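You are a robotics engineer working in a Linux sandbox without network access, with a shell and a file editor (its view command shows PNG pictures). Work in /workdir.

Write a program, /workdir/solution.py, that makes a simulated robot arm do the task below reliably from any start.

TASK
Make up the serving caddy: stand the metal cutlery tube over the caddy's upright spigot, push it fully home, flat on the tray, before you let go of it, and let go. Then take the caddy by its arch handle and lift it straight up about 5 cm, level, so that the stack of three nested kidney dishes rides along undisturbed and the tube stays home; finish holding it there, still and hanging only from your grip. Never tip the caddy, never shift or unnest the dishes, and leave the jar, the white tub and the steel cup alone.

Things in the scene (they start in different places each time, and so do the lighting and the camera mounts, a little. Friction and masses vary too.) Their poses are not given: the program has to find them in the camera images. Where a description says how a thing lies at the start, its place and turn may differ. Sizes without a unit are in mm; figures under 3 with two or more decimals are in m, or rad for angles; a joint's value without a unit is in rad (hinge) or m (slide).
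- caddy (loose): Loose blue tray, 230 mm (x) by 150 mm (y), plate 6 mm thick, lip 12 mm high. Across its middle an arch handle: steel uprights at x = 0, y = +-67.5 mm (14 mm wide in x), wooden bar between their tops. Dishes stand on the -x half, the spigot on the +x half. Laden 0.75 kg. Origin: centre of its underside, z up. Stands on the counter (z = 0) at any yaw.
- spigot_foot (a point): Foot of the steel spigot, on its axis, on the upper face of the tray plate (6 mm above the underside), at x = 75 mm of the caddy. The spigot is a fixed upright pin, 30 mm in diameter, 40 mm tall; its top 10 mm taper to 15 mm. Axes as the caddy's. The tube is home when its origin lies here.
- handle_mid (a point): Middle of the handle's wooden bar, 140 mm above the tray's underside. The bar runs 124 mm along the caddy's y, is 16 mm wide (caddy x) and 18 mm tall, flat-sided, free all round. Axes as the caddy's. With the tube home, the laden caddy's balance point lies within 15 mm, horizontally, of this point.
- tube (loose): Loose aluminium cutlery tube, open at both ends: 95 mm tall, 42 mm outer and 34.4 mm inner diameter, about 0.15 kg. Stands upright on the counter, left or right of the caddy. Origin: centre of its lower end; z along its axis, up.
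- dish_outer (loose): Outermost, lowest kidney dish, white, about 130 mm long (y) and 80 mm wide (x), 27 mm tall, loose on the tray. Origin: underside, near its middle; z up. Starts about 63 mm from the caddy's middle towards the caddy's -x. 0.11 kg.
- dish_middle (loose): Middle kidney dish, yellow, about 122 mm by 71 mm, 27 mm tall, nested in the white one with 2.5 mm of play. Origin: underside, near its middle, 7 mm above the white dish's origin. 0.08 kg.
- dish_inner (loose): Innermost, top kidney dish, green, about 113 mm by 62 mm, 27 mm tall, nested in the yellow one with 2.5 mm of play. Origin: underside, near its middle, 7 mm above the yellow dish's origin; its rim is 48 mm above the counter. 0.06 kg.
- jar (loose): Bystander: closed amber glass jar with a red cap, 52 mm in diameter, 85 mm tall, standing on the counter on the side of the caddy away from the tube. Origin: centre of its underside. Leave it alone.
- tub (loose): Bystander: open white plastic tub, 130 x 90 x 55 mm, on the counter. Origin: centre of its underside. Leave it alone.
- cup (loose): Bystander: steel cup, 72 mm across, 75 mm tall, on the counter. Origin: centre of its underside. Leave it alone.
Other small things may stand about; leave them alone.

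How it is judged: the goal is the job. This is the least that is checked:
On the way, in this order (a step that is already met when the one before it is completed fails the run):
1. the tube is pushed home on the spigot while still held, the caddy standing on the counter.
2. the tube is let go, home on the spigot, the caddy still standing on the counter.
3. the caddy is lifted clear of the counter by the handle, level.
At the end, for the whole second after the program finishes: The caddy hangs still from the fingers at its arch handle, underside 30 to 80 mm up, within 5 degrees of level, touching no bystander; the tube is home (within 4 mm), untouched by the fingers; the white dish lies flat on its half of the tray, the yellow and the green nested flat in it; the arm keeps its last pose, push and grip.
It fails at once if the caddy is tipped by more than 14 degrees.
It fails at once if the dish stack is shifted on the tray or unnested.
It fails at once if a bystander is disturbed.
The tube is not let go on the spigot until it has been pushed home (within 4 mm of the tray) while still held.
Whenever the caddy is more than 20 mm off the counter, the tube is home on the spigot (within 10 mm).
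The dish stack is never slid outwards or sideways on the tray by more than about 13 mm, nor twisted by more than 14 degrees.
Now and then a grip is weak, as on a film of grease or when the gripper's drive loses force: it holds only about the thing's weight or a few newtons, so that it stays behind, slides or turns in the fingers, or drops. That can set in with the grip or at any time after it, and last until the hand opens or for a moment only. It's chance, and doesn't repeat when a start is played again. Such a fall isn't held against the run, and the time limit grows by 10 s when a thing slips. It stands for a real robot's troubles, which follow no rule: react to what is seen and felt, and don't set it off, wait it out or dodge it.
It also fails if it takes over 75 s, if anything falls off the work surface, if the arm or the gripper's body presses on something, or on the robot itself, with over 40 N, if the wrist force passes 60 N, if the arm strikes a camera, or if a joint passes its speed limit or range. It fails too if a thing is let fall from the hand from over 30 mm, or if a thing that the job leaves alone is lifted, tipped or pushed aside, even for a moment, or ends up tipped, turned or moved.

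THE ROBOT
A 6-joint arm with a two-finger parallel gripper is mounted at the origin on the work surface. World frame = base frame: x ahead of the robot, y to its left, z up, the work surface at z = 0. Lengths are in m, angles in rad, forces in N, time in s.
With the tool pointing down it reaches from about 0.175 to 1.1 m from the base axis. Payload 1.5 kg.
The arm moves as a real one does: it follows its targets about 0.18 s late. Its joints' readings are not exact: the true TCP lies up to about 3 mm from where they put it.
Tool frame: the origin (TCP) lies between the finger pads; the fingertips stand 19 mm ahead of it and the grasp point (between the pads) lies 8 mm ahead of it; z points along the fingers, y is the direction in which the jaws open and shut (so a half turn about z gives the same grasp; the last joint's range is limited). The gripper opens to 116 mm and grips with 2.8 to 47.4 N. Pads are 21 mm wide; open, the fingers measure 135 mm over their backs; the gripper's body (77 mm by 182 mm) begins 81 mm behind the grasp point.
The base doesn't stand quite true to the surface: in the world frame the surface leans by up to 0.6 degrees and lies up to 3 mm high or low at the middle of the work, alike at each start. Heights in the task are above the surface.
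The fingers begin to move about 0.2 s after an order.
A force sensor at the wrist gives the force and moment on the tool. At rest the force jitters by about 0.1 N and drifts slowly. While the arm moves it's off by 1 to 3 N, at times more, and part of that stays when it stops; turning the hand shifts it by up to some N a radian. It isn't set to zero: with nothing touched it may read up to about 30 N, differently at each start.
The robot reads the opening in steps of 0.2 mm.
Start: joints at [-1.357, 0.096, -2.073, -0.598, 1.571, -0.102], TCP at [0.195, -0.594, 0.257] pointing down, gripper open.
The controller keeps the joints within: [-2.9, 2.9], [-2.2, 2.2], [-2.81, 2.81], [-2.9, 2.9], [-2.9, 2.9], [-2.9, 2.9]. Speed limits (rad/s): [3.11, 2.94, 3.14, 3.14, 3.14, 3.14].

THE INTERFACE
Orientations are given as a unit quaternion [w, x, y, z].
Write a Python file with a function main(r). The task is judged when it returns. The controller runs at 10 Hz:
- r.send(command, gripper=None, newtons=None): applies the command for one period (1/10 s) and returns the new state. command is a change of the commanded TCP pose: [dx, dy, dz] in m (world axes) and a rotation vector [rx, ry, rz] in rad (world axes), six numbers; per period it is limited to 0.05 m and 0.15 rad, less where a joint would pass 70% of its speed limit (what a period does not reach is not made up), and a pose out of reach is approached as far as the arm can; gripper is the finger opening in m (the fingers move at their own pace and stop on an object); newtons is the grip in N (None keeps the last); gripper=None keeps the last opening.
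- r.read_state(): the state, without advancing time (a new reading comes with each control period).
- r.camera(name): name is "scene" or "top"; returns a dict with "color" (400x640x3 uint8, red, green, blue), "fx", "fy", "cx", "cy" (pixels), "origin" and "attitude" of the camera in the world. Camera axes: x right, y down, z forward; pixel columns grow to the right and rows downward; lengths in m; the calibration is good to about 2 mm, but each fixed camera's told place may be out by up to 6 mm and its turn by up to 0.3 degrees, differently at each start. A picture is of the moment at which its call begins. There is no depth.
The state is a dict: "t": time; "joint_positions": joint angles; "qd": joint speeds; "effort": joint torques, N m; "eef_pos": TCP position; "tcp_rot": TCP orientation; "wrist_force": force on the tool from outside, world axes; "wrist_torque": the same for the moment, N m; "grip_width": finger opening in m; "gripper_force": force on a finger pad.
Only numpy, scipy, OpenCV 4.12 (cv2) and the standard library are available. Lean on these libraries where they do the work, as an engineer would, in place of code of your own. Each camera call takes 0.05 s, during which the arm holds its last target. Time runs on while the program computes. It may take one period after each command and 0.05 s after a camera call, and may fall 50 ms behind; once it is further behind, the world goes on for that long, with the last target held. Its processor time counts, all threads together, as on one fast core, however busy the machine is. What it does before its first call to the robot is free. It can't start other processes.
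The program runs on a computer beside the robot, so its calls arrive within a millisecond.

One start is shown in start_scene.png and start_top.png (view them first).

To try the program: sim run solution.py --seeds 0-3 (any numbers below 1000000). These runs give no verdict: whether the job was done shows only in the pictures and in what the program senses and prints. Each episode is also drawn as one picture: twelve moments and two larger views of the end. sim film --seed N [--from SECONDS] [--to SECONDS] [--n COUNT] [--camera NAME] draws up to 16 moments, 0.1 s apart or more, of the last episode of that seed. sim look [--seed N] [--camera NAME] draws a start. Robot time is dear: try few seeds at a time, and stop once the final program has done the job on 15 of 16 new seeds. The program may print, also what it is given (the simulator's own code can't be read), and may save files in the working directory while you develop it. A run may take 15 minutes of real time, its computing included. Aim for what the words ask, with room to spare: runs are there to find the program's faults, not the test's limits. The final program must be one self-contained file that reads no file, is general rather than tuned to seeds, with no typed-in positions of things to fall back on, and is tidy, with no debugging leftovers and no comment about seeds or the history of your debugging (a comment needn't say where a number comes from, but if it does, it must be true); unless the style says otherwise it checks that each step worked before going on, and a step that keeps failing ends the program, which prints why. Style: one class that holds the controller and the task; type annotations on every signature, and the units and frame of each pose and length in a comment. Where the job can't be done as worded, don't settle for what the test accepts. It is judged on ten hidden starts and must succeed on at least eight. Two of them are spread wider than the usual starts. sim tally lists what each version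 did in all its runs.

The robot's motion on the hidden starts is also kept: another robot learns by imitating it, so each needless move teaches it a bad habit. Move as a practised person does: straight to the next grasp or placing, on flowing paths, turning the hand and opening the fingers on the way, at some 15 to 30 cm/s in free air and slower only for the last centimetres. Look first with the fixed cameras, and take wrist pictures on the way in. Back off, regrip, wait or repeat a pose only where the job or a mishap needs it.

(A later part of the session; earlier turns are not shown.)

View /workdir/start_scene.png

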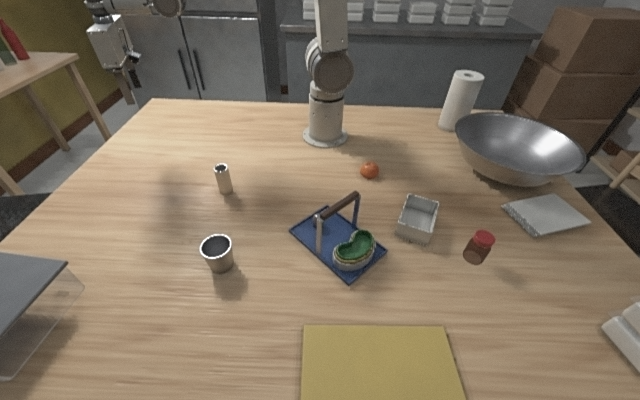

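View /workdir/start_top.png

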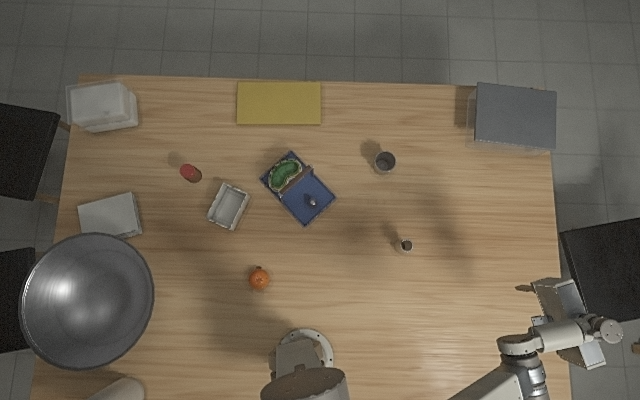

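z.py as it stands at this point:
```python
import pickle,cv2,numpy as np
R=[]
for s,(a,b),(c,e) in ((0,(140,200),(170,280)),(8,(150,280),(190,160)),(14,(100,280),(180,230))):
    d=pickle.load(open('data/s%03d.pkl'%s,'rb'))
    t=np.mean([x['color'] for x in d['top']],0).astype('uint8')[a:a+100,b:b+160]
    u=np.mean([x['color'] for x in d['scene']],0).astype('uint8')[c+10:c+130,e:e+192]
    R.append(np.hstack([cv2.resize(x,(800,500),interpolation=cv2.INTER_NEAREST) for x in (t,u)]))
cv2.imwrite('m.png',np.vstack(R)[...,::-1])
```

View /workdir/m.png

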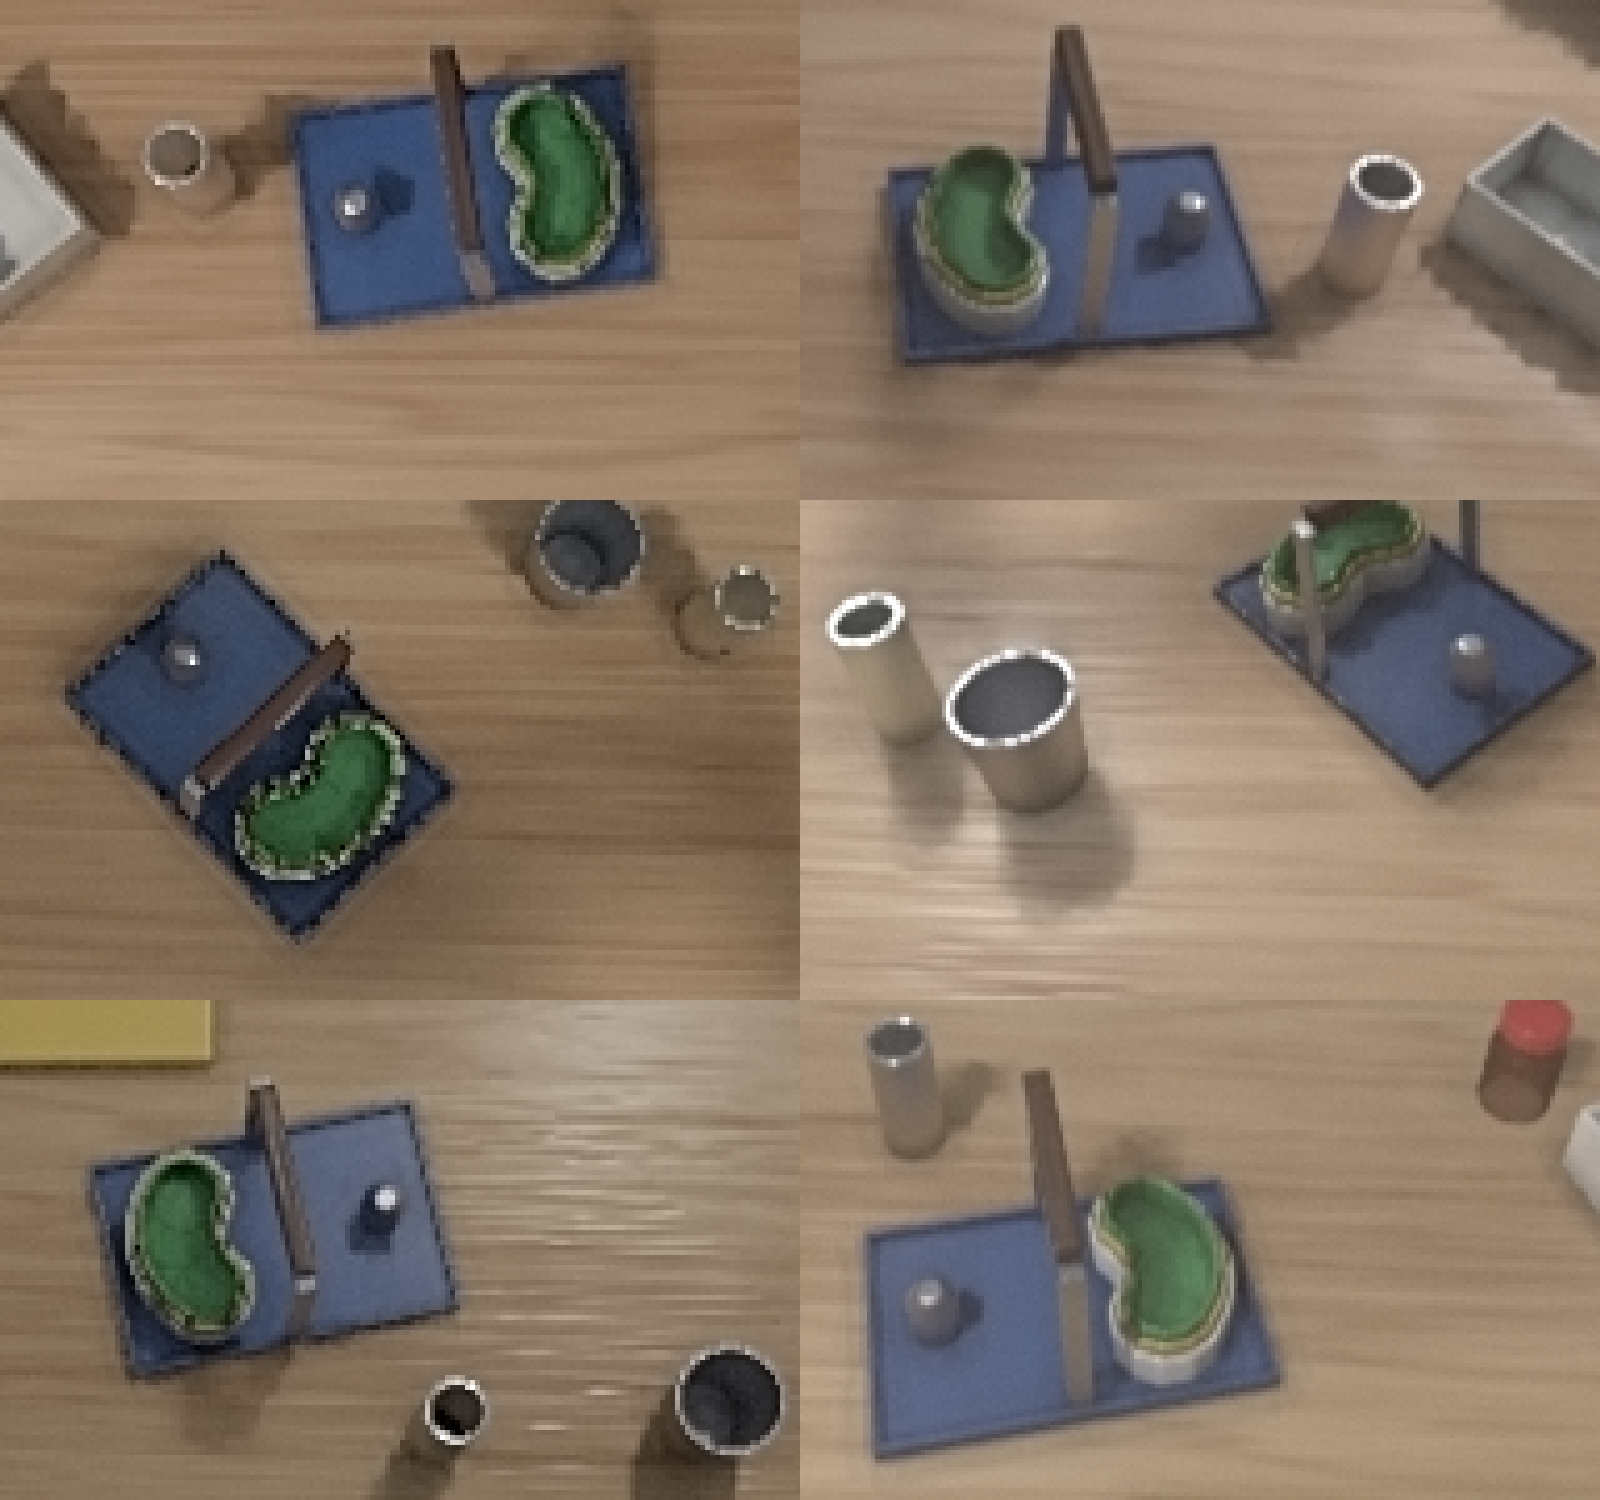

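```bash
cd /workdir; cat > z.py <<'E'
import pickle,cv2,numpy as np
from scipy.spatial.transform import Rotation as Ro
def proj(c,P):
    q=(P-c['origin'])@Ro.from_quat(c['attitude'],scalar_first=True).as_matrix()
    return q[...,:2]/q[...,2:]*[c['fx'],c['fy']]+[c['cx'],c['cy']]
def rect(c,x0,x1,y0,y1,z,st):
    X,Y=np.meshgrid(np.arange(x0,x1,st),np.arange(y0,y1,st),indexing='ij')
    uv=proj(c,np.dstack([X,Y,X*0+z])).astype('f4')
    return cv2.remap(c['color'],uv,None,cv2.INTER_CUBIC)
if __name__=='__main__':
  D=[pickle.load(open('data/s%03d.pkl'%s,'rb')) for s in range(24)]
  A=[np.mean([rect(d[n][0],-.3,1,-.8,.8,0,.002) for d in D],0) for n in ('top','scene')]
  B=[np.hstack([rect(d[n][0],-.1,.1,-.1,.1,0.01,.001)[:200,:200] for d in D[:8]]) for n in ('top','scene')]
  cv2.imwrite('m.png',np.vstack([np.hstack(A)]+B)[...,::-1])
E
python3 z.py
```

View /workdir/m.png

```text
[ WARN:0@3.040] global loadsave.cpp:1063 imwrite_ Unsupported depth image for selected encoder is fallbacked to CV_8U.
```

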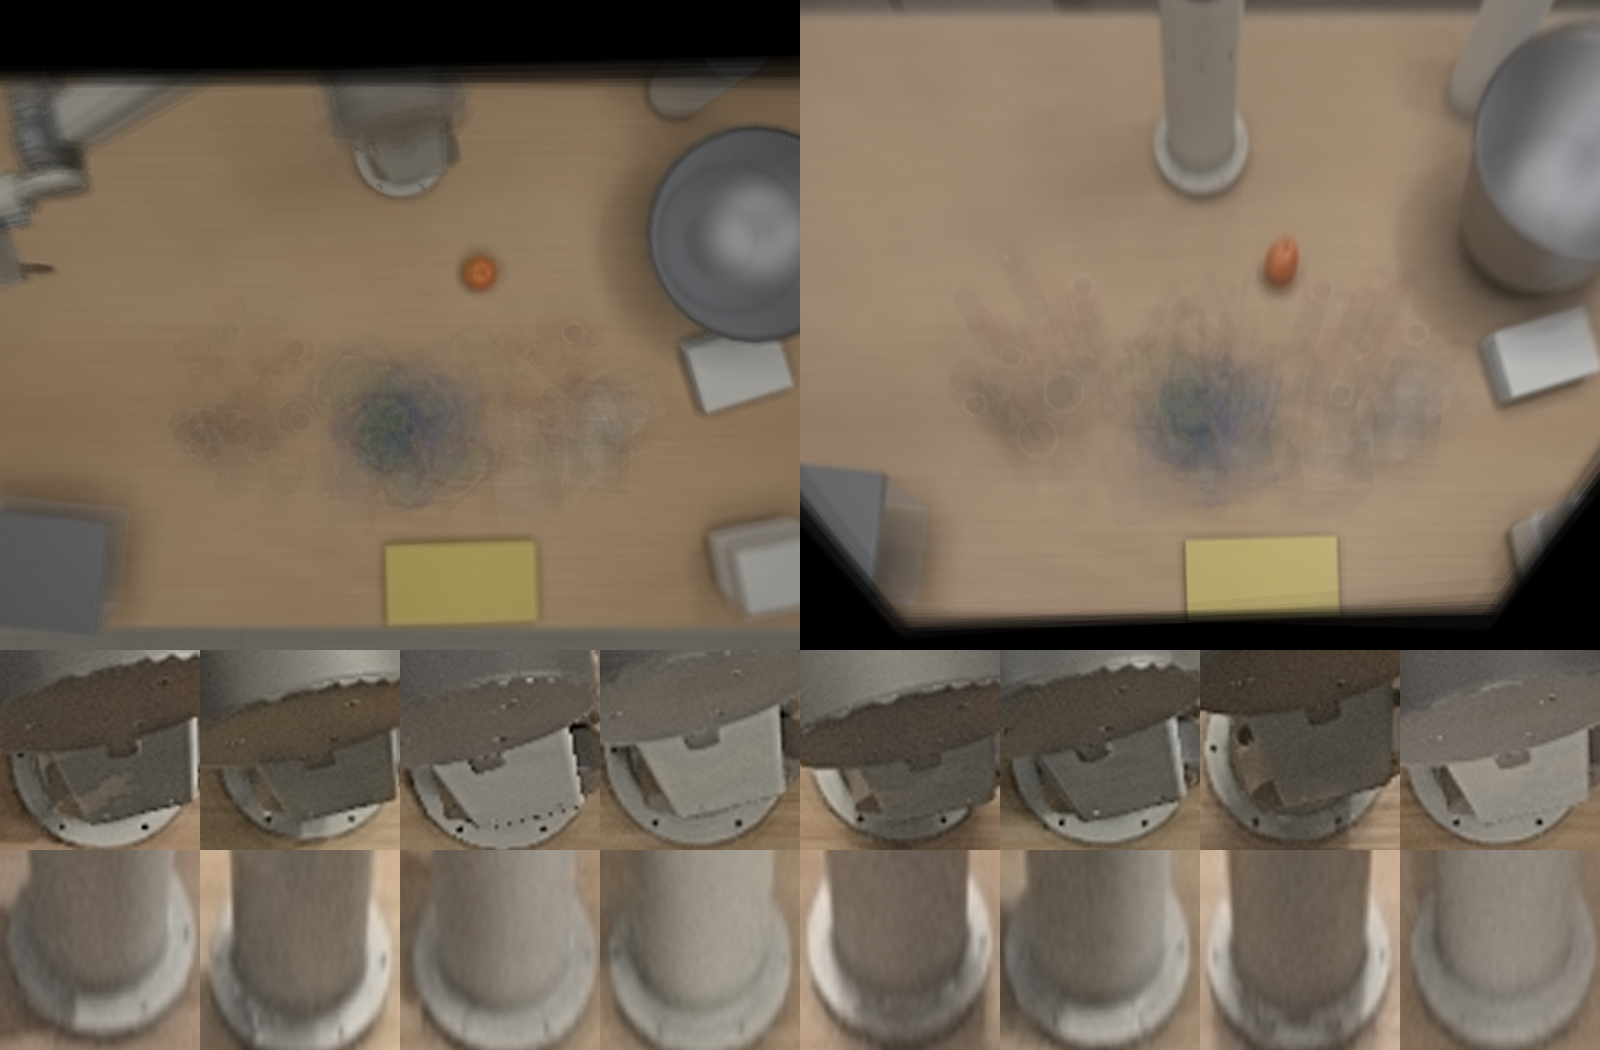

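```bash
cd /workdir; cat > vis.py <<'E'
import pickle,cv2,numpy as np,time
from scipy.spatial.transform import Rotation as Ro
from scipy.optimize import least_squares
from scipy import ndimage as ni
class View:
    def __init__(s,c):
        s.rgb=c['color'].astype('f4'); s.o=np.array(c['origin']); s.R=Ro.from_quat(c['attitude'],scalar_first=True).as_matrix()
        s.f=np.array([c['fx'],c['fy']]); s.c=np.array([c['cx'],c['cy']])
    def project(s,P):
        q=(P-s.o)@s.R
        return q[...,:2]/q[...,2:]*s.f+s.c
    def lift(s,uv,z):
        d=np.concatenate([(uv-s.c)/s.f,np.ones(uv.shape[:-1]+(1,))],-1)@s.R.T
        return s.o+d*((z-s.o[2])/d[...,2:])
    def sample(s,im,P):
        uv=s.project(P).astype('f4')
        return cv2.remap(im,uv,None,cv2.INTER_CUBIC,borderMode=cv2.BORDER_REPLICATE)
def grid(z,st=.002,x=(.2,.85),y=(-.55,.55)):
    X,Y=np.meshgrid(np.arange(*x,st),np.arange(*y,st),indexing='ij')
    return np.dstack([X,Y,X*0+z])
def feats(v):
    r,g,b=cv2.split(v.rgb+4)
    v.lum=np.log((r+g+b)/3); v.warm=(r-b)/(r+b); v.green=(2*g-r-b)/(r+g+b)
def ringk(r0,r1,st,n,sector=None):
    a=np.arange(-n,n+1)*st; X,Y=np.meshgrid(a,a,indexing='ij'); d=np.hypot(X,Y)
    k=np.clip((d-r0)/st+.5,0,1)*np.clip((r1-d)/st+.5,0,1)
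    if sector is not None:
        k=k*np.clip(np.cos(np.arctan2(Y,X)-sector)-.5,0,1)
    return (k/k.sum()).astype('f4')
def load(s):
    d=pickle.load(open('data/s%03d.pkl'%s,'rb'))
    V=[View(d[n][0]) for n in ('top','scene')]
    for v in V: feats(v)
    return V
def ringmap(v,G,r,st):
    L=v.sample(v.lum,G); W=v.sample(v.warm,G); n=int((r+.012)/st)+1
    f=lambda im,k: cv2.filter2D(im,-1,k)
    S=[]
    for a in np.arange(6)*np.pi/3:
        S.append(f(L,ringk(r-.002,r+.002,st,n,a)-ringk(r-.010,r-.005,st,n,a)))
    S=np.array(S)
    grey=f(W,ringk(r+.008,r+.012,st,n)-ringk(0,r+.002,st,n))
    return S.min(0),S.mean(0),grey
if __name__=='__main__':
  T=[]
  for s in range(24):
    V=load(s); G=grid(.095); t=time.time()
    M=[ringmap(v,G,.0191,.002) for v in V]
    sc=[np.clip(m[0],0,.3) for m in M]
    d=[cv2.dilate(x,np.ones((13,13))) for x in sc]
    tot=np.sqrt(sc[1]*d[0]); out=[]
    for k in range(3):
        i=np.unravel_index(tot.argmax(),tot.shape)
        w=np.s_[max(i[0]-6,0):i[0]+7,max(i[1]-6,0):i[1]+7]
        j=np.unravel_index(M[0][0][w].argmax(),M[0][0][w].shape)
        out.append('%s %.2f [t %.2f %.2f %.2f s %.2f %.2f %.2f]'%(G[i][:2].round(3),tot[i],*[m[w][j] for m in M[0]],*[m[i] for m in M[1]]))
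        if k==0: T.append(np.vstack([v.sample(v.rgb,grid(.095,.0007,(G[i][0]-.045,G[i][0]+.045),(G[i][1]-.045,G[i][1]+.045)))[:128,:128] for v in V]))
        tot[max(i[0]-15,0):i[0]+15,max(i[1]-15,0):i[1]+15]=0
    print(s,*out[:2],round(time.time()-t,2))
  cv2.imwrite('m.png',np.clip(np.vstack([np.hstack(T[:12]),np.hstack(T[12:])]),0,255).astype('u1')[...,::-1])
E
python3 vis.py
```

View /workdir/m.png

```text
0 [0.568 0.238] 0.30 [t 0.36 0.52 0.07 s 0.36 0.72 0.09] [0.628 0.016] 0.12 [t 0.07 0.14 -0.01 s 0.20 0.28 -0.04] 0.74
1 [ 0.458 -0.386] 0.30 [t 0.30 0.38 0.05 s 0.36 0.53 0.09] [ 0.68  -0.018] 0.17 [t 0.20 0.32 0.01 s 0.15 0.20 -0.04] 0.72
2 [ 0.528 -0.278] 0.30 [t 0.53 0.72 0.04 s 0.39 0.53 0.12] [0.638 0.132] 0.23 [t 0.17 0.49 -0.00 s 0.31 0.49 0.00] 0.65
3 [0.372 0.354] 0.30 [t 0.69 0.85 0.04 s 0.34 0.49 0.07] [0.538 0.118] 0.20 [t 0.23 0.31 0.10 s 0.17 0.32 -0.03] 0.65
4 [ 0.386 -0.2  ] 0.30 [t 0.91 1.26 0.01 s 0.60 0.88 0.08] [0.644 0.086] 0.13 [t 0.23 0.38 0.21 s 0.08 0.19 -0.04] 0.69
5 [0.356 0.31 ] 0.30 [t 0.90 1.32 0.04 s 0.31 0.49 0.07] [ 0.558 -0.048] 0.17 [t 0.16 0.35 -0.03 s 0.18 0.47 -0.06] 0.68
6 [0.388 0.204] 0.30 [t 0.54 0.77 0.03 s 0.46 0.67 0.06] [ 0.424 -0.072] 0.15 [t 0.17 0.24 0.08 s 0.14 0.21 -0.00] 0.67
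7 [0.392 0.234] 0.26 [t 0.68 1.31 0.04 s 0.23 0.28 0.07] [ 0.572 -0.052] 0.18 [t 0.40 0.46 0.10 s 0.10 0.12 0.03] 0.66
8 [ 0.594 -0.384] 0.30 [t 0.30 0.41 0.06 s 0.51 0.94 0.10] [ 0.452 -0.072] 0.20 [t 0.21 0.44 0.05 s 0.18 0.23 -0.04] 0.67
9 [ 0.35  -0.314] 0.30 [t 0.78 1.24 -0.00 s 0.34 0.45 0.08] [0.476 0.026] 0.18 [t 0.27 0.39 0.03 s 0.13 0.38 -0.06] 0.66
10 [0.464 0.368] 0.28 [t 0.25 0.38 0.06 s 0.61 0.88 0.11] [ 0.65  -0.088] 0.18 [t 0.15 0.31 0.15 s 0.22 0.30 -0.06] 0.66
11 [0.55  0.198] 0.23 [t 0.18 0.59 0.04 s 0.33 0.45 0.11] [ 0.434 -0.026] 0.22 [t 0.21 0.38 0.09 s 0.22 0.29 -0.03] 0.67
12 [0.372 0.316] 0.28 [t 0.63 1.06 0.06 s 0.25 0.30 0.09] [ 0.536 -0.042] 0.19 [t 0.26 0.35 0.16 s 0.14 0.22 -0.02] 0.67
13 [ 0.42  -0.196] 0.30 [t 0.79 1.05 0.05 s 0.35 0.43 0.10] [0.524 0.054] 0.14 [t 0.20 0.29 -0.01 s 0.09 0.22 0.10] 0.67
14 [ 0.524 -0.19 ] 0.30 [t 1.27 2.02 0.06 s 0.36 0.42 0.08] [ 0.578 -0.09 ] 0.11 [t 0.13 0.18 -0.02 s 0.10 0.12 0.00] 0.67
15 [0.408 0.244] 0.30 [t 0.74 0.99 0.04 s 0.32 0.41 0.09] [ 0.568 -0.09 ] 0.16 [t 0.13 0.25 -0.02 s 0.18 0.24 0.02] 0.66
16 [ 0.59  -0.248] 0.30 [t 0.90 1.13 0.07 s 0.37 0.71 0.11] [0.532 0.04 ] 0.19 [t 0.15 0.23 0.01 s 0.25 0.37 -0.05] 0.66
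17 [0.486 0.268] 0.30 [t 0.68 0.98 0.06 s 0.38 0.63 0.11] [ 0.49  -0.038] 0.14 [t 0.10 0.20 0.05 s 0.19 0.30 -0.04] 0.66
18 [0.39  0.332] 0.30 [t 0.31 0.51 0.05 s 0.32 0.42 0.05] [0.534 0.33 ] 0.14 [t 0.15 0.34 -0.05 s 0.14 0.17 0.04] 0.65
19 [0.526 0.252] 0.30 [t 0.57 0.86 0.07 s 0.31 0.43 0.13] [ 0.556 -0.02 ] 0.16 [t 0.10 0.21 -0.05 s 0.24 0.40 0.04] 0.65
20 [ 0.502 -0.328] 0.30 [t 0.55 0.65 0.06 s 0.34 0.94 0.10] [0.374 0.08 ] 0.13 [t 0.20 0.30 0.11 s 0.08 0.22 0.02] 0.66
21 [ 0.478 -0.316] 0.30 [t 0.64 0.76 0.03 s 0.29 0.37 0.08] [0.394 0.536] 0.14 [t 0.21 0.23 0.03 s 0.10 0.19 -0.02] 0.66
22 [ 0.452 -0.248] 0.22 [t 0.58 1.11 0.06 s 0.16 0.23 0.09] [0.6  0.05] 0.12 [t 0.29 0.38 0.08 s 0.05 0.09 0.02] 0.67
23 [0.442 0.328] 0.19 [t 0.76 0.98 0.10 s 0.13 0.20 0.10] [0.644 0.132] 0.11 [t 0.26 0.36 0.17 s 0.05 0.10 -0.04] 0.66
```

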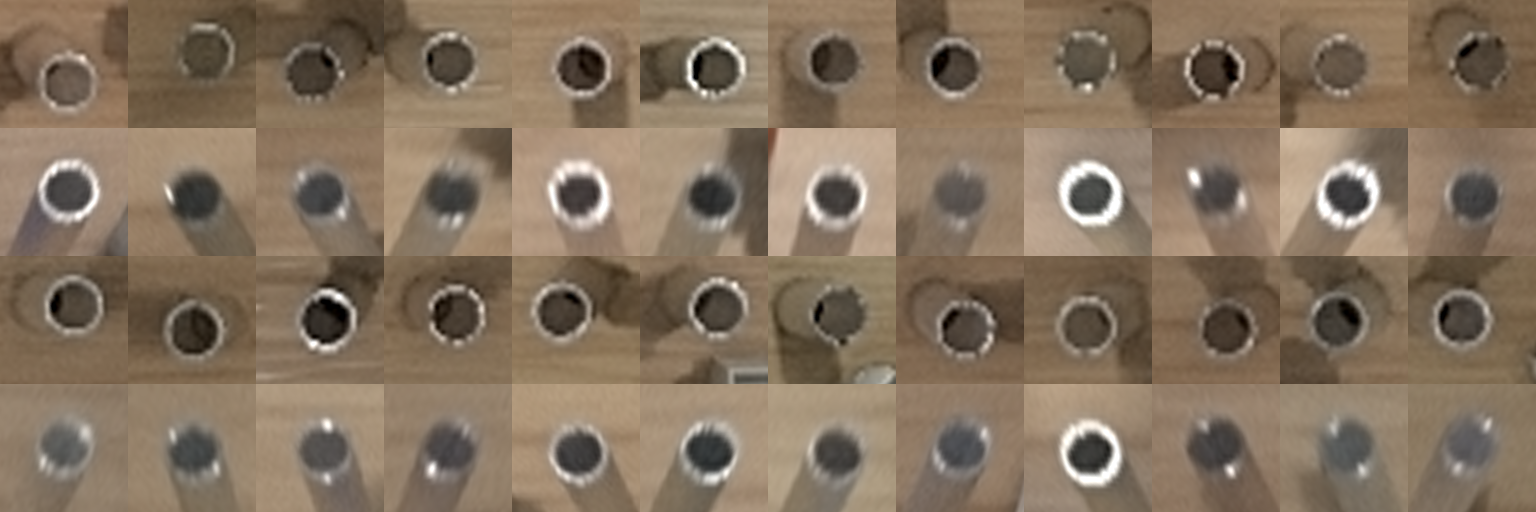

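```bash
cd /workdir; cat > vis2.py <<'E'
from vis import *
def rz(a): return Ro.from_rotvec([0,0,a]).as_matrix()
def edges(v,im,P,N,reach,st=.0005,sig=.0015):
    # offset along N at which im rises most
    o=np.arange(-reach,reach+st/2,st)
    prof=v.sample(im,P[:,None]+o[None,:,None]*N[:,None])
    g=ni.gaussian_filter1d(prof,sig/st,axis=1,order=1,mode='nearest')
    i=g.argmax(1); return o[i],g.max(1)/st*1e-3
def coarse(v):
    G=grid(.008,.004); b=(v.sample(v.warm,G)<-.08).astype('u1')
    m=cv2.morphologyEx(b,cv2.MORPH_CLOSE,np.ones((9,9)))
    n,lab,st,_=cv2.connectedComponentsWithStats(m)
    k=1+np.argmax(ni.sum(b,lab,range(1,n)))
    (cx,cy),(w,h),a=cv2.minAreaRect(G[(lab==k)&(b>0)][:,:2].astype('f4'))
    yaw=np.radians(a)+(np.pi/2 if w<h else 0)
    G=grid(.035,.004); gm=(v.sample(v.green,G)>.25)&(v.sample(v.warm,G)<.12)&(np.hypot(G[...,0]-cx,G[...,1]-cy)<.14)
    g=G[gm].mean(0)[:2]-[cx,cy]
    if g@[np.cos(yaw),np.sin(yaw)]>0: yaw+=np.pi
    return np.array([cx,cy,yaw]),(w,h,gm.sum(),np.hypot(*g))
def outline(v,p,H):
    P=[];N=[]
    for n,half,L in (((1,0),.115,.075),((-1,0),.115,.075),((0,1),.075,.115),((0,-1),.075,.115)):
        n=np.array([*n,0.]); t=np.cross([0,0,1],n)
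        for u in np.arange(-L+.01,L-.009,.005): P.append(n*half+u*t);N.append(n)
    P=np.array(P)@rz(p[2]).T+[p[0],p[1],0];N=np.array(N)@rz(p[2]).T
    P[:,2]=np.where(((v.o-P)*N).sum(1)>0,0,H)
    return P,N
def fitcaddy(v,p,H=.012,draw=None):
    p=p.copy()
    for reach in (.022,.008,.005):
        P,N=outline(v,p,H); o,g=edges(v,v.warm,P,N,reach)
        ok=g>.3*np.median(g)
        d=P-[p[0],p[1],0]; A=np.c_[N[:,:2],d[:,0]*N[:,1]-d[:,1]*N[:,0],np.ones(len(P))]
        x=least_squares(lambda x:(A@x-o)[ok],np.zeros(4),jac=lambda x:A[ok],loss='cauchy',f_scale=reach/6).x
        p+=x[:3]
    return p,x[3],np.mean(np.abs(A@x-o)<.002),(P+N*o[:,None])
def fitbase(v,R=.092,H=.012):
    c=np.zeros(3); a=np.radians(np.arange(-100,101,4) if v.o[2]<1 else np.arange(-95,60,3)); N=np.c_[np.cos(a),np.sin(a),0*a]
    for reach in (.018,.007):
        P=c+R*N; P[:,2]=np.where(((v.o-P)*N).sum(1)>0,0,H)
        o,g=edges(v,v.warm,P,N,reach,sig=.002)
        A=np.c_[N[:,:2],np.ones(len(P))]
        x=least_squares(lambda x:(A@x-o),np.zeros(3),loss='cauchy',f_scale=reach/5).x
        c[:2]+=x[:2]
    return c[:2],x[2],np.mean(np.abs(A@x-o)<.002),P+N*o[:,None]
if __name__=='__main__':
  T=[];np.set_printoptions(precision=1,suppress=True,linewidth=200)
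  for s in range(24):
    V=load(s); t=time.time(); p0,info=coarse(V[0])
    F=[fitcaddy(v,p0) for v in V]; B=[fitbase(v) for v in V]
    print(s,np.array(info)*[1e3,1e3,1,1e3],'dc',(F[1][0]-F[0][0])*1e3,np.array([[f[1]*1e3,f[2]] for f in F]).ravel(),'base',*[np.r_[b[0]*1e3,b[1]*1e3,b[2]] for b in B],round(time.time()-t,2))
    col=[]
    for v,f,b in zip(V,F,B):
      for pts,w in ((f[3],110),(b[3],70)):
        uv=v.project(pts); c=uv.mean(0)-w/2; k=200/w
        im=cv2.warpAffine(v.rgb,np.array([[k,0,-k*c[0]],[0,k,-k*c[1]]]),(200,200)).astype('u1')
        for u in (uv-c)*k: cv2.circle(im,tuple(u.round().astype(int)),0,(255,0,0))
        col.append(im)
    T.append(np.vstack(col))
  cv2.imwrite('m.png',np.vstack([np.hstack(T[:8]),np.hstack(T[[6,11,14,18,20,21,22,23][i]] for i in range(8)) if 0 else np.hstack([T[i] for i in (8,11,14,18,20,21,22,23)])])[...,::-1])
E
python3 vis2.py
```

View /workdir/m.png

```text
0 [147.6 228.  269.   61.4] dc [-13.9  -1.8  -0.9] [-2.3  0.9 -2.2  0.8] base [2.1 3.3 1.4 1. ] [-23.2   1.3   2.    0.8] 0.06
1 [224.9 145.6 288.   63.7] dc [ 7.6 -8.2  4.4] [-2.5  0.9 -2.9  0.9] base [-5.9  8.8  0.7  0.9] [ 2.9 -0.3 -1.9  0.8] 0.05
2 [227.2 146.5 259.   65.1] dc [-6.7  2.6  2. ] [-2.6  0.9 -3.1  0.9] base [3.8 1.9 1.6 0.9] [-2.1  5.5 -0.9  0.9] 0.05
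3 [225.9 145.1 292.   64.1] dc [-2.4  2.2 -3.6] [-2.4  0.8 -1.8  0.8] base [-0.7 -2.9  0.9  1. ] [ 1.8  0.9 -1.7  1. ] 0.05
4 [137.  145.3 269.  109.9] dc [ 13.4  -5.  -43.1] [-2.5  0.6  1.9  0.5] base [-5.3  2.7  1.2  0.8] [-16.1  -1.3  -0.8   0.9] 0.06
5 [227.3 149.  299.   65.2] dc [-1.6 -3.1  1.9] [-2.3  0.9 -0.7  0.7] base [-1.6  2.9  0.9  0.9] [-10.5  -2.4   0.9   0.9] 0.05
6 [125.2 137.9  63.  109.2] dc [-2.2  1.5  3.1] [-2.   0.6 -0.9  0.5] base [-3.7 -3.8 -0.   1. ] [-1.7 -1.6 -2.   0.9] 0.05
7 [225.5 145.9 299.   63.8] dc [-4.3  3.4 -4.8] [-2.3  1.  -1.9  0.8] base [-1.6 -3.1  1.1  0.9] [-8.1  4.3 -1.3  0.9] 0.05
8 [223.4 147.1 298.   60.4] dc [ 5.9  2.3 -4.2] [-2.6  0.9 -3.2  0.8] base [-0.5 -1.4  0.2  1. ] [3.7 1.5 0.7 0.8] 0.05
9 [147.1 161.2 292.   95.8] dc [-1.6 -7.8  2.4] [-2.2  0.8 -3.   0.9] base [ 7.9  3.5 -1.2  0.9] [-8.1  3.4 -0.3  0.9] 0.05
10 [152.3 144.7 221.  101.3] dc [0.  3.1 9.8] [-1.6  0.6 -1.7  0.7] base [ 0.1  1.3 -0.5  1. ] [ 0.1  5.1 -2.2  0.8] 0.05
11 [160.1 145.3 296.   96.5] dc [ -8.3 -13.3   5.3] [-2.7  0.7 -3.   0.8] base [-6.4 -1.5 -1.1  0.9] [-7.5 -4.8 -2.2  0.9] 0.05
12 [145.6 224.7 300.   63.7] dc [ 5.3 -3.8 -5.8] [-2.3  0.9 -2.7  0.9] base [1.2 4.6 0.3 1. ] [ 6.1 -0.  -0.   0.9] 0.05
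13 [223.8 143.1  73.   70. ] dc [-7.6 -0.8  7.1] [-2.2  0.8 -2.9  0.9] base [2.2 3.6 1.1 1. ] [-5.2  3.2 -0.7  0.9] 0.05
14 [148.4 223.1 264.   60.7] dc [-0.3 -1.4  3.2] [-1.7  1.  -2.   0.8] base [-2.7  3.6  0.4  1. ] [-2.4  1.7 -1.6  1. ] 0.05
15 [141.8 119.3  25.  119.6] dc [  5.1   0.5 -31.7] [-1.6  0.5 -0.6  0.5] base [-1.9  2.4  0.5  0.9] [ 0.6  1.  -1.2  0.9] 0.06
16 [225.4 151.  275.   61.9] dc [ 7.8 10.3 -0.2] [-2.7  0.7 -2.9  0.8] base [-3.2 -4.5  0.   1. ] [ 4.7  5.9 -1.6  1. ] 0.05
17 [141.8 140.8 225.  105.8] dc [  6.7  -8.6 -18.4] [-2.   0.6 -2.7  0.6] base [-7.9  6.5  0.6  1. ] [-1.7 -0.5  0.1  0.9] 0.05
18 [149.7 225.3 318.   59.7] dc [ 2.1 -1.3 -8.9] [-2.5  0.9 -1.9  0.9] base [ 2.8  2.6 -0.7  1. ] [ 6.1  5.2 -2.2  1. ] 0.05
19 [220.9 141.8 137.   62.6] dc [-8.7 -4.  -5.6] [-2.4  0.9 -2.8  0.8] base [ 4.6  3.7 -0.3  1. ] [-13.5   1.   -0.2   0.9] 0.05
20 [145.6 160.  295.   96.7] dc [-4.3 11.8  2.1] [-2.4  0.6 -2.9  0.8] base [-4.  -5.1  1.3  1. ] [-4.9 -0.7  0.7  0.8] 0.05
21 [140.8 140.5   1.  121.3] dc [17.4 17.8  1.9] [-0.9  0.6 -2.8  0.6] base [4.3 7.  0.6 1. ] [-7.6  0.2 -0.8  0.9] 0.05
22 [225.6 150.1 288.   63. ] dc [-4.2  5.7 -0.4] [-2.7  0.9 -2.9  0.8] base [-1.4 -0.5 -0.2  0.9] [-7.   5.1 -1.3  0.9] 0.05
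23 [149.4 227.  248.   63.6] dc [-4.5  7.3  3.8] [-2.1  0.9 -1.8  0.8] base [ 0.2 -2.1  0.1  1. ] [-5.8  3.5 -0.6  0.9] 0.04
```

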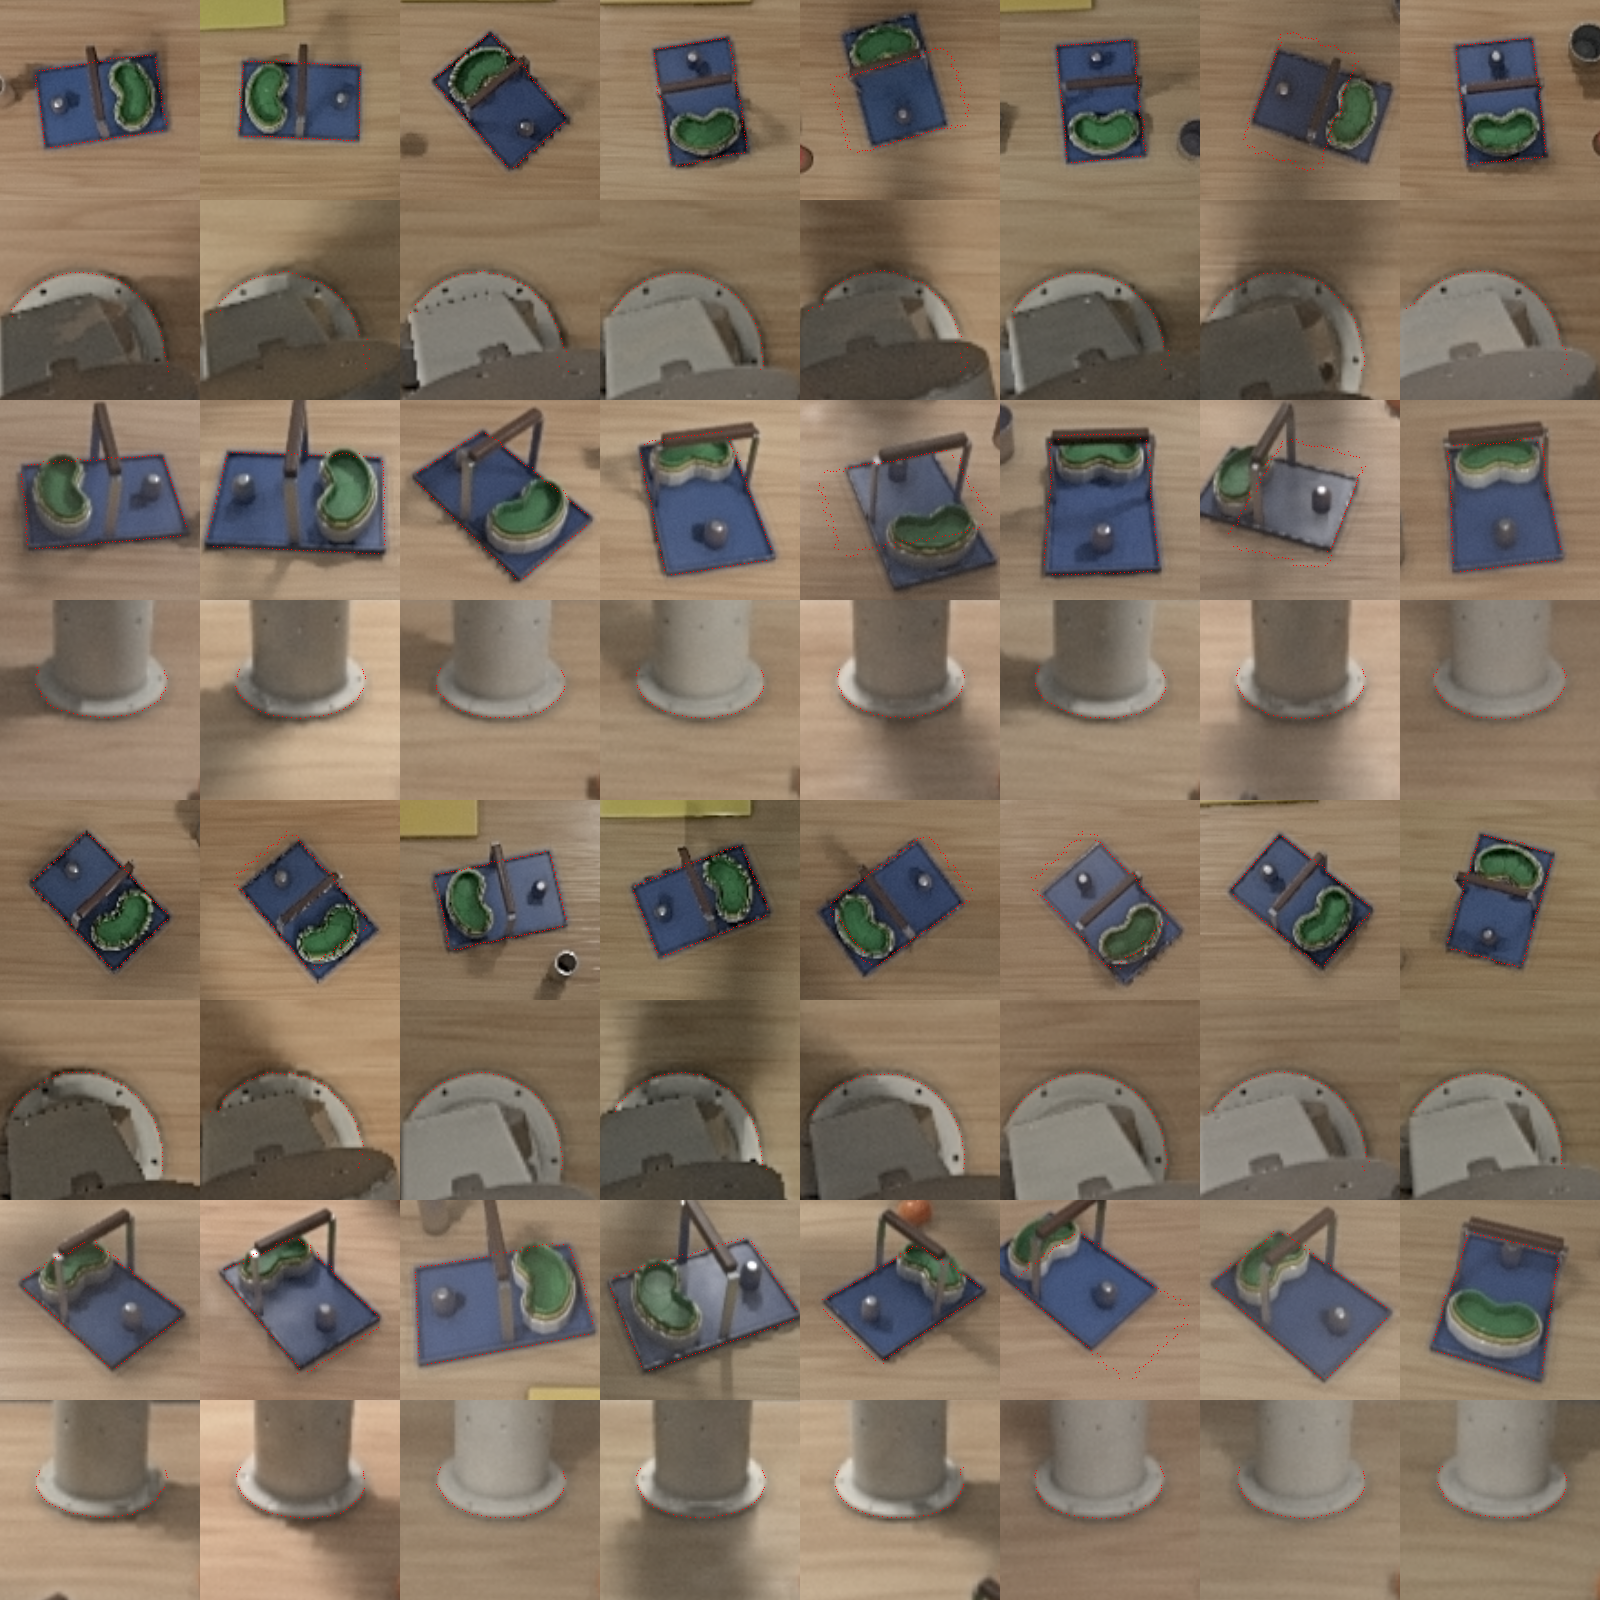

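```bash
cd /workdir; cat > vis3.py <<'E'
from vis2 import *
def coarse(v):
    st=.005;G=grid(.008,st); blue=np.clip((.08-v.sample(v.warm,G))/.2,0,1)
    green=np.clip((v.sample(v.green,G+[0,0,.03])-.1)/.15,0,1)*(v.sample(v.warm,G+[0,0,.03])<.15)
    green=green.astype('f4')
    a=np.arange(-31,32)*st; X,Y=np.meshgrid(a,a,indexing='ij'); best=(-9,)
    i=np.unravel_index(cv2.blur(blue*(blue>.7)+green,(25,25)).argmax(),blue.shape)
    w=np.s_[max(i[0]-48,0):i[0]+48,max(i[1]-48,0):i[1]+48]
    for yaw in np.radians(np.arange(0,360,5)):
        x=X*np.cos(yaw)+Y*np.sin(yaw); y=-X*np.sin(yaw)+Y*np.cos(yaw)
        d=np.maximum(abs(x)-.115,abs(y)-.075); dish=np.hypot((x+.063)/.03,y/.055)<1
        kb=((d<0)&~dish)*1.-((d>0)&(d<.015))
        m=(cv2.filter2D(blue[w],-1,kb.astype('f4'))+cv2.filter2D(green[w],-1,dish.astype('f4')))/(d<0).sum()
        if m.max()>best[0]: best=(m.max(),np.r_[G[w][np.unravel_index(m.argmax(),m.shape)][:2],yaw])
    return best[1],best[0]
def findring(V,r,z,cad):
    st=.003;G=grid(z,st); M=[ringmap(v,G,r,st) for v in V]
    sc=[np.clip(m[0],0,.4) for m in M]
    tot=np.sqrt(sc[1]*cv2.dilate(sc[0],np.ones((13,13))))*np.clip(M[1][2]/.05,0,1)
    d=(G-[cad[0],cad[1],0])@rz(cad[2]); tot[(abs(d[...,0])<.125)&(abs(d[...,1])<.085)]=0
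    i=np.unravel_index(tot.argmax(),tot.shape); s1=tot[i]
    w=np.s_[max(i[0]-7,0):i[0]+8,max(i[1]-7,0):i[1]+8]
    out=[]
    for v,m in zip(V,M):
        c=G[w][np.unravel_index(m[0][w].argmax(),m[0][w].shape)].copy()
        a=np.radians(np.arange(0,360,10));N=np.c_[np.cos(a),np.sin(a),0*a]
        for reach in (.005,.004):
            o,g=edges(v,v.lum,c+(r-.003)*N,N,reach)
            A=np.c_[N[:,:2],np.ones(len(N))]
            x=least_squares(lambda x:A@x-o,np.zeros(3),loss='cauchy',f_scale=.001).x; c[:2]+=x[:2]
        out.append(c)
    tot[max(i[0]-10,0):i[0]+10,max(i[1]-10,0):i[1]+10]=0
    return out,s1,tot.max()
def measure(s):
    V=load(s); p0,sc=coarse(V[0]); F=[fitcaddy(v,p0) for v in V]; B=[fitbase(v) for v in V]
    T=findring(V,.0191,.095,F[0][0]); C=findring(V,.0345,.075,F[0][0])
    return V,sc,F,B,T,C
if __name__=='__main__':
  np.set_printoptions(precision=2,suppress=True,linewidth=200); A=[]
  for s in range(24):
    t=time.time();V,sc,F,B,T,C=m=measure(s);A.append(m)
    print(s,'%.2f'%sc,F[0][0],'dc',((F[1][0]-F[0][0])*1e3).round(1),np.array([f[2] for f in F]),'tube',((T[0][1]-T[0][0])*1e3)[:2].round(1),np.array(T[1:]),'cup',C[0][0][:2],((C[0][1]-C[0][0])*1e3)[:2].round(1),np.array(C[1:]),round(time.time()-t,2))
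  for m in A:
    for v in m[0]: v.rgb=v.lum=v.warm=v.green=None
  pickle.dump(A,open('meas.pkl','wb'))
E
python3 vis3.py
cat > ba.py <<'E'
from vis3 import *
import copy
A=pickle.load(open('meas.pkl','rb'))
def corners(p): return np.array([[a*.115,b*.075,.006] for a in (-1,1) for b in (-1,1)])@rz(p[2]).T+[p[0],p[1],0]
def solve(m,g,usecup=True,usebase=True):
    V,sc,F,B,T,C=m
    obs=[np.vstack([corners(F[i][0]),T[0][i],C[0][i],np.r_[B[i][0],.006]]) for i in (0,1)]
    uv=[v.project(o) for v,o in zip(V,obs)]
    def res(x):
        P=np.vstack([corners(x[:3]),np.r_[x[3:5],.095],np.r_[x[5:7],.075],[0,0,.006]])
        P[:6,2]+=g[0]+g[1]*(P[:6,0]-.5)+g[2]*P[:6,1]; R=[]
        for i,v in enumerate(V):
            w=copy.copy(v); e=x[7+6*i:13+6*i]; w.o=v.o+e[:3]; w.R=Ro.from_rotvec(e[3:]).as_matrix()@v.R
            d=w.project(P)-uv[i]; d[6]-=g[3+2*i:5+2*i]
            R+= [(d/np.array([.4,.4,.4,.4,.25,.3 if usecup else 99,.4 if usebase else 99])[:,None]).ravel(),e[:3]/.003,e[3:]/.0025]
        return np.concatenate(R)
    return least_squares(res,np.r_[F[0][0],T[0][0][:2],C[0][0][:2],np.zeros(12)],x_scale=.003)
np.set_printoptions(precision=1,suppress=True,linewidth=200)
g=least_squares(lambda g:np.concatenate([solve(m,g).fun for m in A]),np.zeros(7),diff_step=None,x_scale=[.001,.003,.003,1,1,1,1],jac=lambda g:np.array([(np.concatenate([solve(m,g+d).fun-solve(m,g-d).fun for m in A]))/(2*d.sum()) for d in np.diag([.001,.003,.003,.2,.2,.2,.2])]).T,max_nfev=3)
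print(g.x*[1e3,1e3,1e3,1,1,1,1],np.sqrt(np.diag(np.linalg.inv(g.jac.T@g.jac)))*[1e3,1e3,1e3,1,1,1,1]);g=g.x
for m in A:
    r=solve(m,g); print('%.1f'%(2*r.cost),r.x[7:]*1e3,(r.x[:2]-m[2][0][0][:2])*1e3)
print(np.sqrt(np.diag(np.linalg.inv(r.jac.T@r.jac)))*1e3)
r=solve(m,g,usebase=False);print(np.sqrt(np.diag(np.linalg.inv(r.jac.T@r.jac)))*1e3)
E
python3 ba.py
```

```text
0 0.79 [0.57 0.06 1.72] dc [-13.9  -1.8  -1. ] [0.92 0.8 ] tube [-14.1   0.8] [0.37 0.06] cup [ 0.53 -0.34] [-13.4  -3.4] [0.27 0.03] 1.66
1 0.80 [ 0.63 -0.05  4.65] dc [ 7.6 -8.2  5.1] [0.93 0.91] tube [ 9.9 -6.2] [0.33 0.08] cup [ 0.59 -0.36] [ 8.2 -7.1] [0.34 0.04] 1.55
2 0.77 [0.59 0.07 3.88] dc [-6.9  2.4  2.3] [0.85 0.94] tube [-4.8  6.2] [0.4  0.11] cup [ 0.52 -0.2 ] [-6.3  5. ] [0.38 0.1 ] 1.62
3 0.76 [0.59 0.06 0.19] dc [-2.4  2.3 -3.4] [0.8  0.79] tube [1.5 0.5] [0.4  0.07] cup [ 0.55 -0.27] [-1.3  5.1] [0.32 0.03] 1.62
4 0.80 [0.56 0.11 3.44] dc [-2.   1.6  3.9] [0.88 0.89] tube [-1.8 -1.8] [0.4  0.05] cup [ 0.54 -0.37] [ 0.4 -3.3] [0.28 0.03] 1.63
5 0.81 [ 0.6  -0.04  0.08] dc [-1.6 -3.1  1.2] [0.87 0.72] tube [-0.4 -2.3] [0.4  0.06] cup [ 0.51 -0.21] [ 1.3 -2.8] [0.4  0.03] 1.68
6 0.61 [ 0.49 -0.07  1.24] dc [3.  4.1 4.3] [0.84 0.81] tube [4.6 1.9] [0.4  0.06] cup [ 0.67 -0.23] [0.7 1.7] [0.26 0.04] 1.64
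7 0.77 [ 0.53 -0.06  0.13] dc [-4.4  3.4 -4.8] [0.96 0.8 ] tube [-2.3  3.9] [0.31 0.09] cup [ 0.63 -0.22] [-5.3  2.4] [0.26 0.02] 1.65
8 0.76 [ 0.5  -0.08  0.79] dc [ 6.   2.3 -3.5] [0.89 0.77] tube [3.7 3.5] [0.33 0.1 ] cup [ 0.63 -0.29] [3.4 3.4] [0.4  0.03] 1.63
9 0.76 [0.52 0.01 2.35] dc [-9.6  0.4  2.2] [0.84 0.91] tube [-4.8  2.1] [0.37 0.08] cup [ 0.55 -0.24] [-10.1   0.9] [0.35 0.06] 1.65
10 0.73 [ 0.56 -0.1   3.69] dc [0.8 3.  1.8] [0.79 0.9 ] tube [1.4 4.4] [0.32 0.06] cup [ 0.58 -0.33] [1.3 4.4] [0.28 0.03] 1.69
11 0.79 [ 0.5  -0.04  0.69] dc [ 3.9 -3.3  4.3] [0.91 0.86] tube [ 2.9 -4.7] [0.23 0.1 ] cup [ 0.54 -0.41] [ 3.8 -2.5] [0.32 0.04] 1.69
12 0.78 [0.47 0.04 1.93] dc [ 5.3 -3.9 -5.1] [0.91 0.91] tube [ 8.6 -6.9] [0.31 0.08] cup [ 0.52 -0.2 ] [ 4.3 -1.7] [0.26 0.03] 2.06
13 0.69 [0.52 0.04 4.46] dc [-7.5 -0.7  5.5] [0.84 0.9 ] tube [-5.5 -0.1] [0.4  0.07] cup [ 0.57 -0.3 ] [-9.  -0.9] [0.29 0.03] 2.06
14 0.78 [ 0.66 -0.07  4.95] dc [-0.4 -1.4  1.8] [0.96 0.86] tube [ 0.5 -1.2] [0.4  0.08] cup [ 0.54 -0.37] [ 0.9 -0.8] [0.32 0.03] 1.98
15 0.64 [ 0.51 -0.04  2.61] dc [ 3.6 -2.8 -0.2] [0.83 0.91] tube [ 2.6 -4.4] [0.37 0.08] cup [ 0.55 -0.35] [ 14.4 -22.6] [0.2  0.04] 2.14
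16 0.78 [ 0.6  -0.01  0.76] dc [ 7.7 10.3  0.4] [0.69 0.85] tube [ 8.6 12. ] [0.4  0.07] cup [ 0.56 -0.4 ] [ 9.  13.8] [0.38 0.05] 2.26
17 0.70 [0.55 0.01 5.84] dc [11.3 -4.5 -6.3] [0.86 0.89] tube [10.  -6.2] [0.4  0.07] cup [ 0.6  -0.27] [ 9.6 -6.4] [0.36 0.04] 1.83
18 0.79 [0.61 0.06 1.97] dc [ 2.3 -1.4 -9.3] [0.91 0.88] tube [ 7.5 -1.8] [0.31 0.12] cup [ 0.59 -0.34] [2.  1.4] [0.22 0.03] 2.14
19 0.72 [0.57 0.03 1.47] dc [-8.7 -4.1 -5.2] [0.91 0.82] tube [-7.7 -2.4] [0.34 0.1 ] cup [ 0.54 -0.41] [-10.2  -6. ] [0.37 0.03] 1.88
20 0.78 [0.46 0.11 5.35] dc [ 2.4  2.9 -5.8] [0.86 0.82] tube [-1.   2.4] [0.4  0.08] cup [ 0.55 -0.25] [-1.3  2.3] [0.38 0.04] 2.2
21 0.63 [0.53 0.04 0.72] dc [-8.  -5.8 10.6] [0.77 0.86] tube [-9.3 -8.2] [0.33 0.06] cup [ 0.65 -0.32] [-11.1  -8. ] [0.29 0.04] 1.86
22 0.76 [0.59 0.   0.86] dc [-4.2  5.8 -0.2] [0.89 0.82] tube [-3.1  7.6] [0.25 0.06] cup [ 0.56 -0.26] [-3.5  6.6] [0.22 0.03] 2.11
23 0.76 [0.56 0.12 2.89] dc [-4.4  7.2  5.3] [0.89 0.84] tube [-1.7  6.2] [0.21 0.07] cup [ 0.54 -0.31] [-3.  8.] [0.3  0.04] 2.11
[ 0.   4.8 -0.   0.4 -0.3 -0.4  0.5] [0.7 1.6 0.9 0.2 0.2 0.2 0.2]
9.9 [-1.6 -0.6 -0.1 -0.8  1.2  0.5  4.9 -0.1 -1.8  0.  -3.9 -0.2] [-3.5 -1.9]
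6.0 [ 2.2 -3.2 -0.6 -2.9 -1.9  0.5 -1.7  1.1  1.1 -0.1  1.2 -0.6] [ 4.5 -6.8]
7.2 [-2.3  0.1 -2.1 -0.1  2.2  0.6  1.8 -2.1  2.  -1.2 -0.1  0.9] [-6.  -0.5]
5.9 [-0.7  1.8 -2.3  1.5  0.6 -0.7  1.5  0.5  1.6  0.1  0.8 -0.1] [-2.3  3.1]
7.4 [ 1.8  0.2  1.1 -0.1 -1.9  2.2  1.6 -0.4 -2.3 -0.3 -2.1 -2. ] [3.9 1.2]
5.0 [ 0.9 -0.3  0.8 -0.4 -0.1  0.5  0.3  1.2  0.2  0.3 -1.6 -1.3] [ 0.7 -0.9]
6.4 [ 1.   2.1 -0.8  2.3 -1.  -0.7  0.1  1.   0.1  0.9  0.8 -0.6] [2.1 5.6]
3.8 [-0.1  1.5 -0.9  1.4 -0.1 -1.9  2.3 -0.1 -0.6  0.3 -0.7  1.7] [-0.5  2.7]
4.8 [ 0.1  1.1 -0.   1.2  0.1 -0.6 -2.9 -0.1  1.4  0.7  1.2  0.5] [0.3 2.3]
9.2 [-3.5 -0.8 -0.3 -0.6  3.5  0.9  1.2 -0.8  0.9 -1.9 -0.7 -0.1] [-8.2 -1.5]
3.0 [-0.3  0.2  0.9  0.3  0.4  0.4 -1.5 -1.9 -0.1 -1.1  0.6  0.9] [-0.8  0.2]
6.8 [ 2.3  0.8 -1.8  0.9 -1.9 -0.8  0.4  3.7  1.   0.7 -1.2 -2. ] [4.6 1.8]
7.2 [-0.6 -1.3 -0.7 -1.1  0.9 -0.2 -2.8  0.4  2.4  1.2  1.7  0.2] [-1.7 -2.8]
5.2 [-1.9 -1.  -1.3 -0.7  1.6  0.2  2.8 -0.7 -0.3 -0.1  0.1  0.6] [-4.3 -1.9]
1.2 [ 0.4 -0.9 -0.9 -0.8 -0.5  0.4  1.  -0.2  0.4 -0.2  0.3 -0.1] [ 0.5 -1.6]
170.3 [ 0.9 -0.5 10.7 -2.7 -1.7  1.4 -5.4  2.4 -7.3 -0.7  2.5 -3. ] [ 3.2 -0.9]
8.7 [ 1.4  3.  -0.4  2.6 -0.9  0.8 -3.2 -2.7  2.3 -1.8  0.9  0.6] [2.5 6.3]
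10.4 [ 3.2 -2.3  0.4 -1.7 -3.   0.4 -3.2  0.7  0.   0.6  0.3 -0.4] [ 7.6 -3.7]
7.3 [-1.  -1.   0.5 -0.7  1.6 -1.7 -3.  -0.5  1.9 -0.1  1.7  2.3] [-3.1 -2.7]
4.6 [-2.2 -1.3  1.3 -1.   2.  -1.1  1.2  0.8 -0.9  1.2 -1.9  0.8] [-4.6 -3. ]
5.0 [ 0.9  2.4 -1.   2.4 -1.1 -2.2  0.4  1.4 -0.8  1.8  0.   0.6] [2.8 5. ]
9.8 [-2.6 -2.8  0.2 -1.8  1.9  0.1  1.9  0.5 -2.2  1.5  0.1  0.2] [-4.9 -4.8]
4.1 [-0.2  1.4 -1.8  0.9  0.1  0.5  2.4 -2.4  0.7 -0.9 -0.8  1. ] [-1.   2.4]
5.1 [-0.5  2.  -0.9  1.8  0.8  1.1  1.5 -2.3  0.8 -0.3 -0.6  0.2] [-2.3  4.6]
[1.4 1.3 3.5 1.4 1.4 1.5 1.5 2.3 2.2 2.2 1.8 1.7 2.  2.  2.  1.7 1.9 1.8 1.7]
[2.7 2.8 3.6 2.8 2.9 2.8 2.9 2.6 2.6 2.4 2.1 2.  2.1 2.6 2.6 1.8 2.  2.1 2. ]
```

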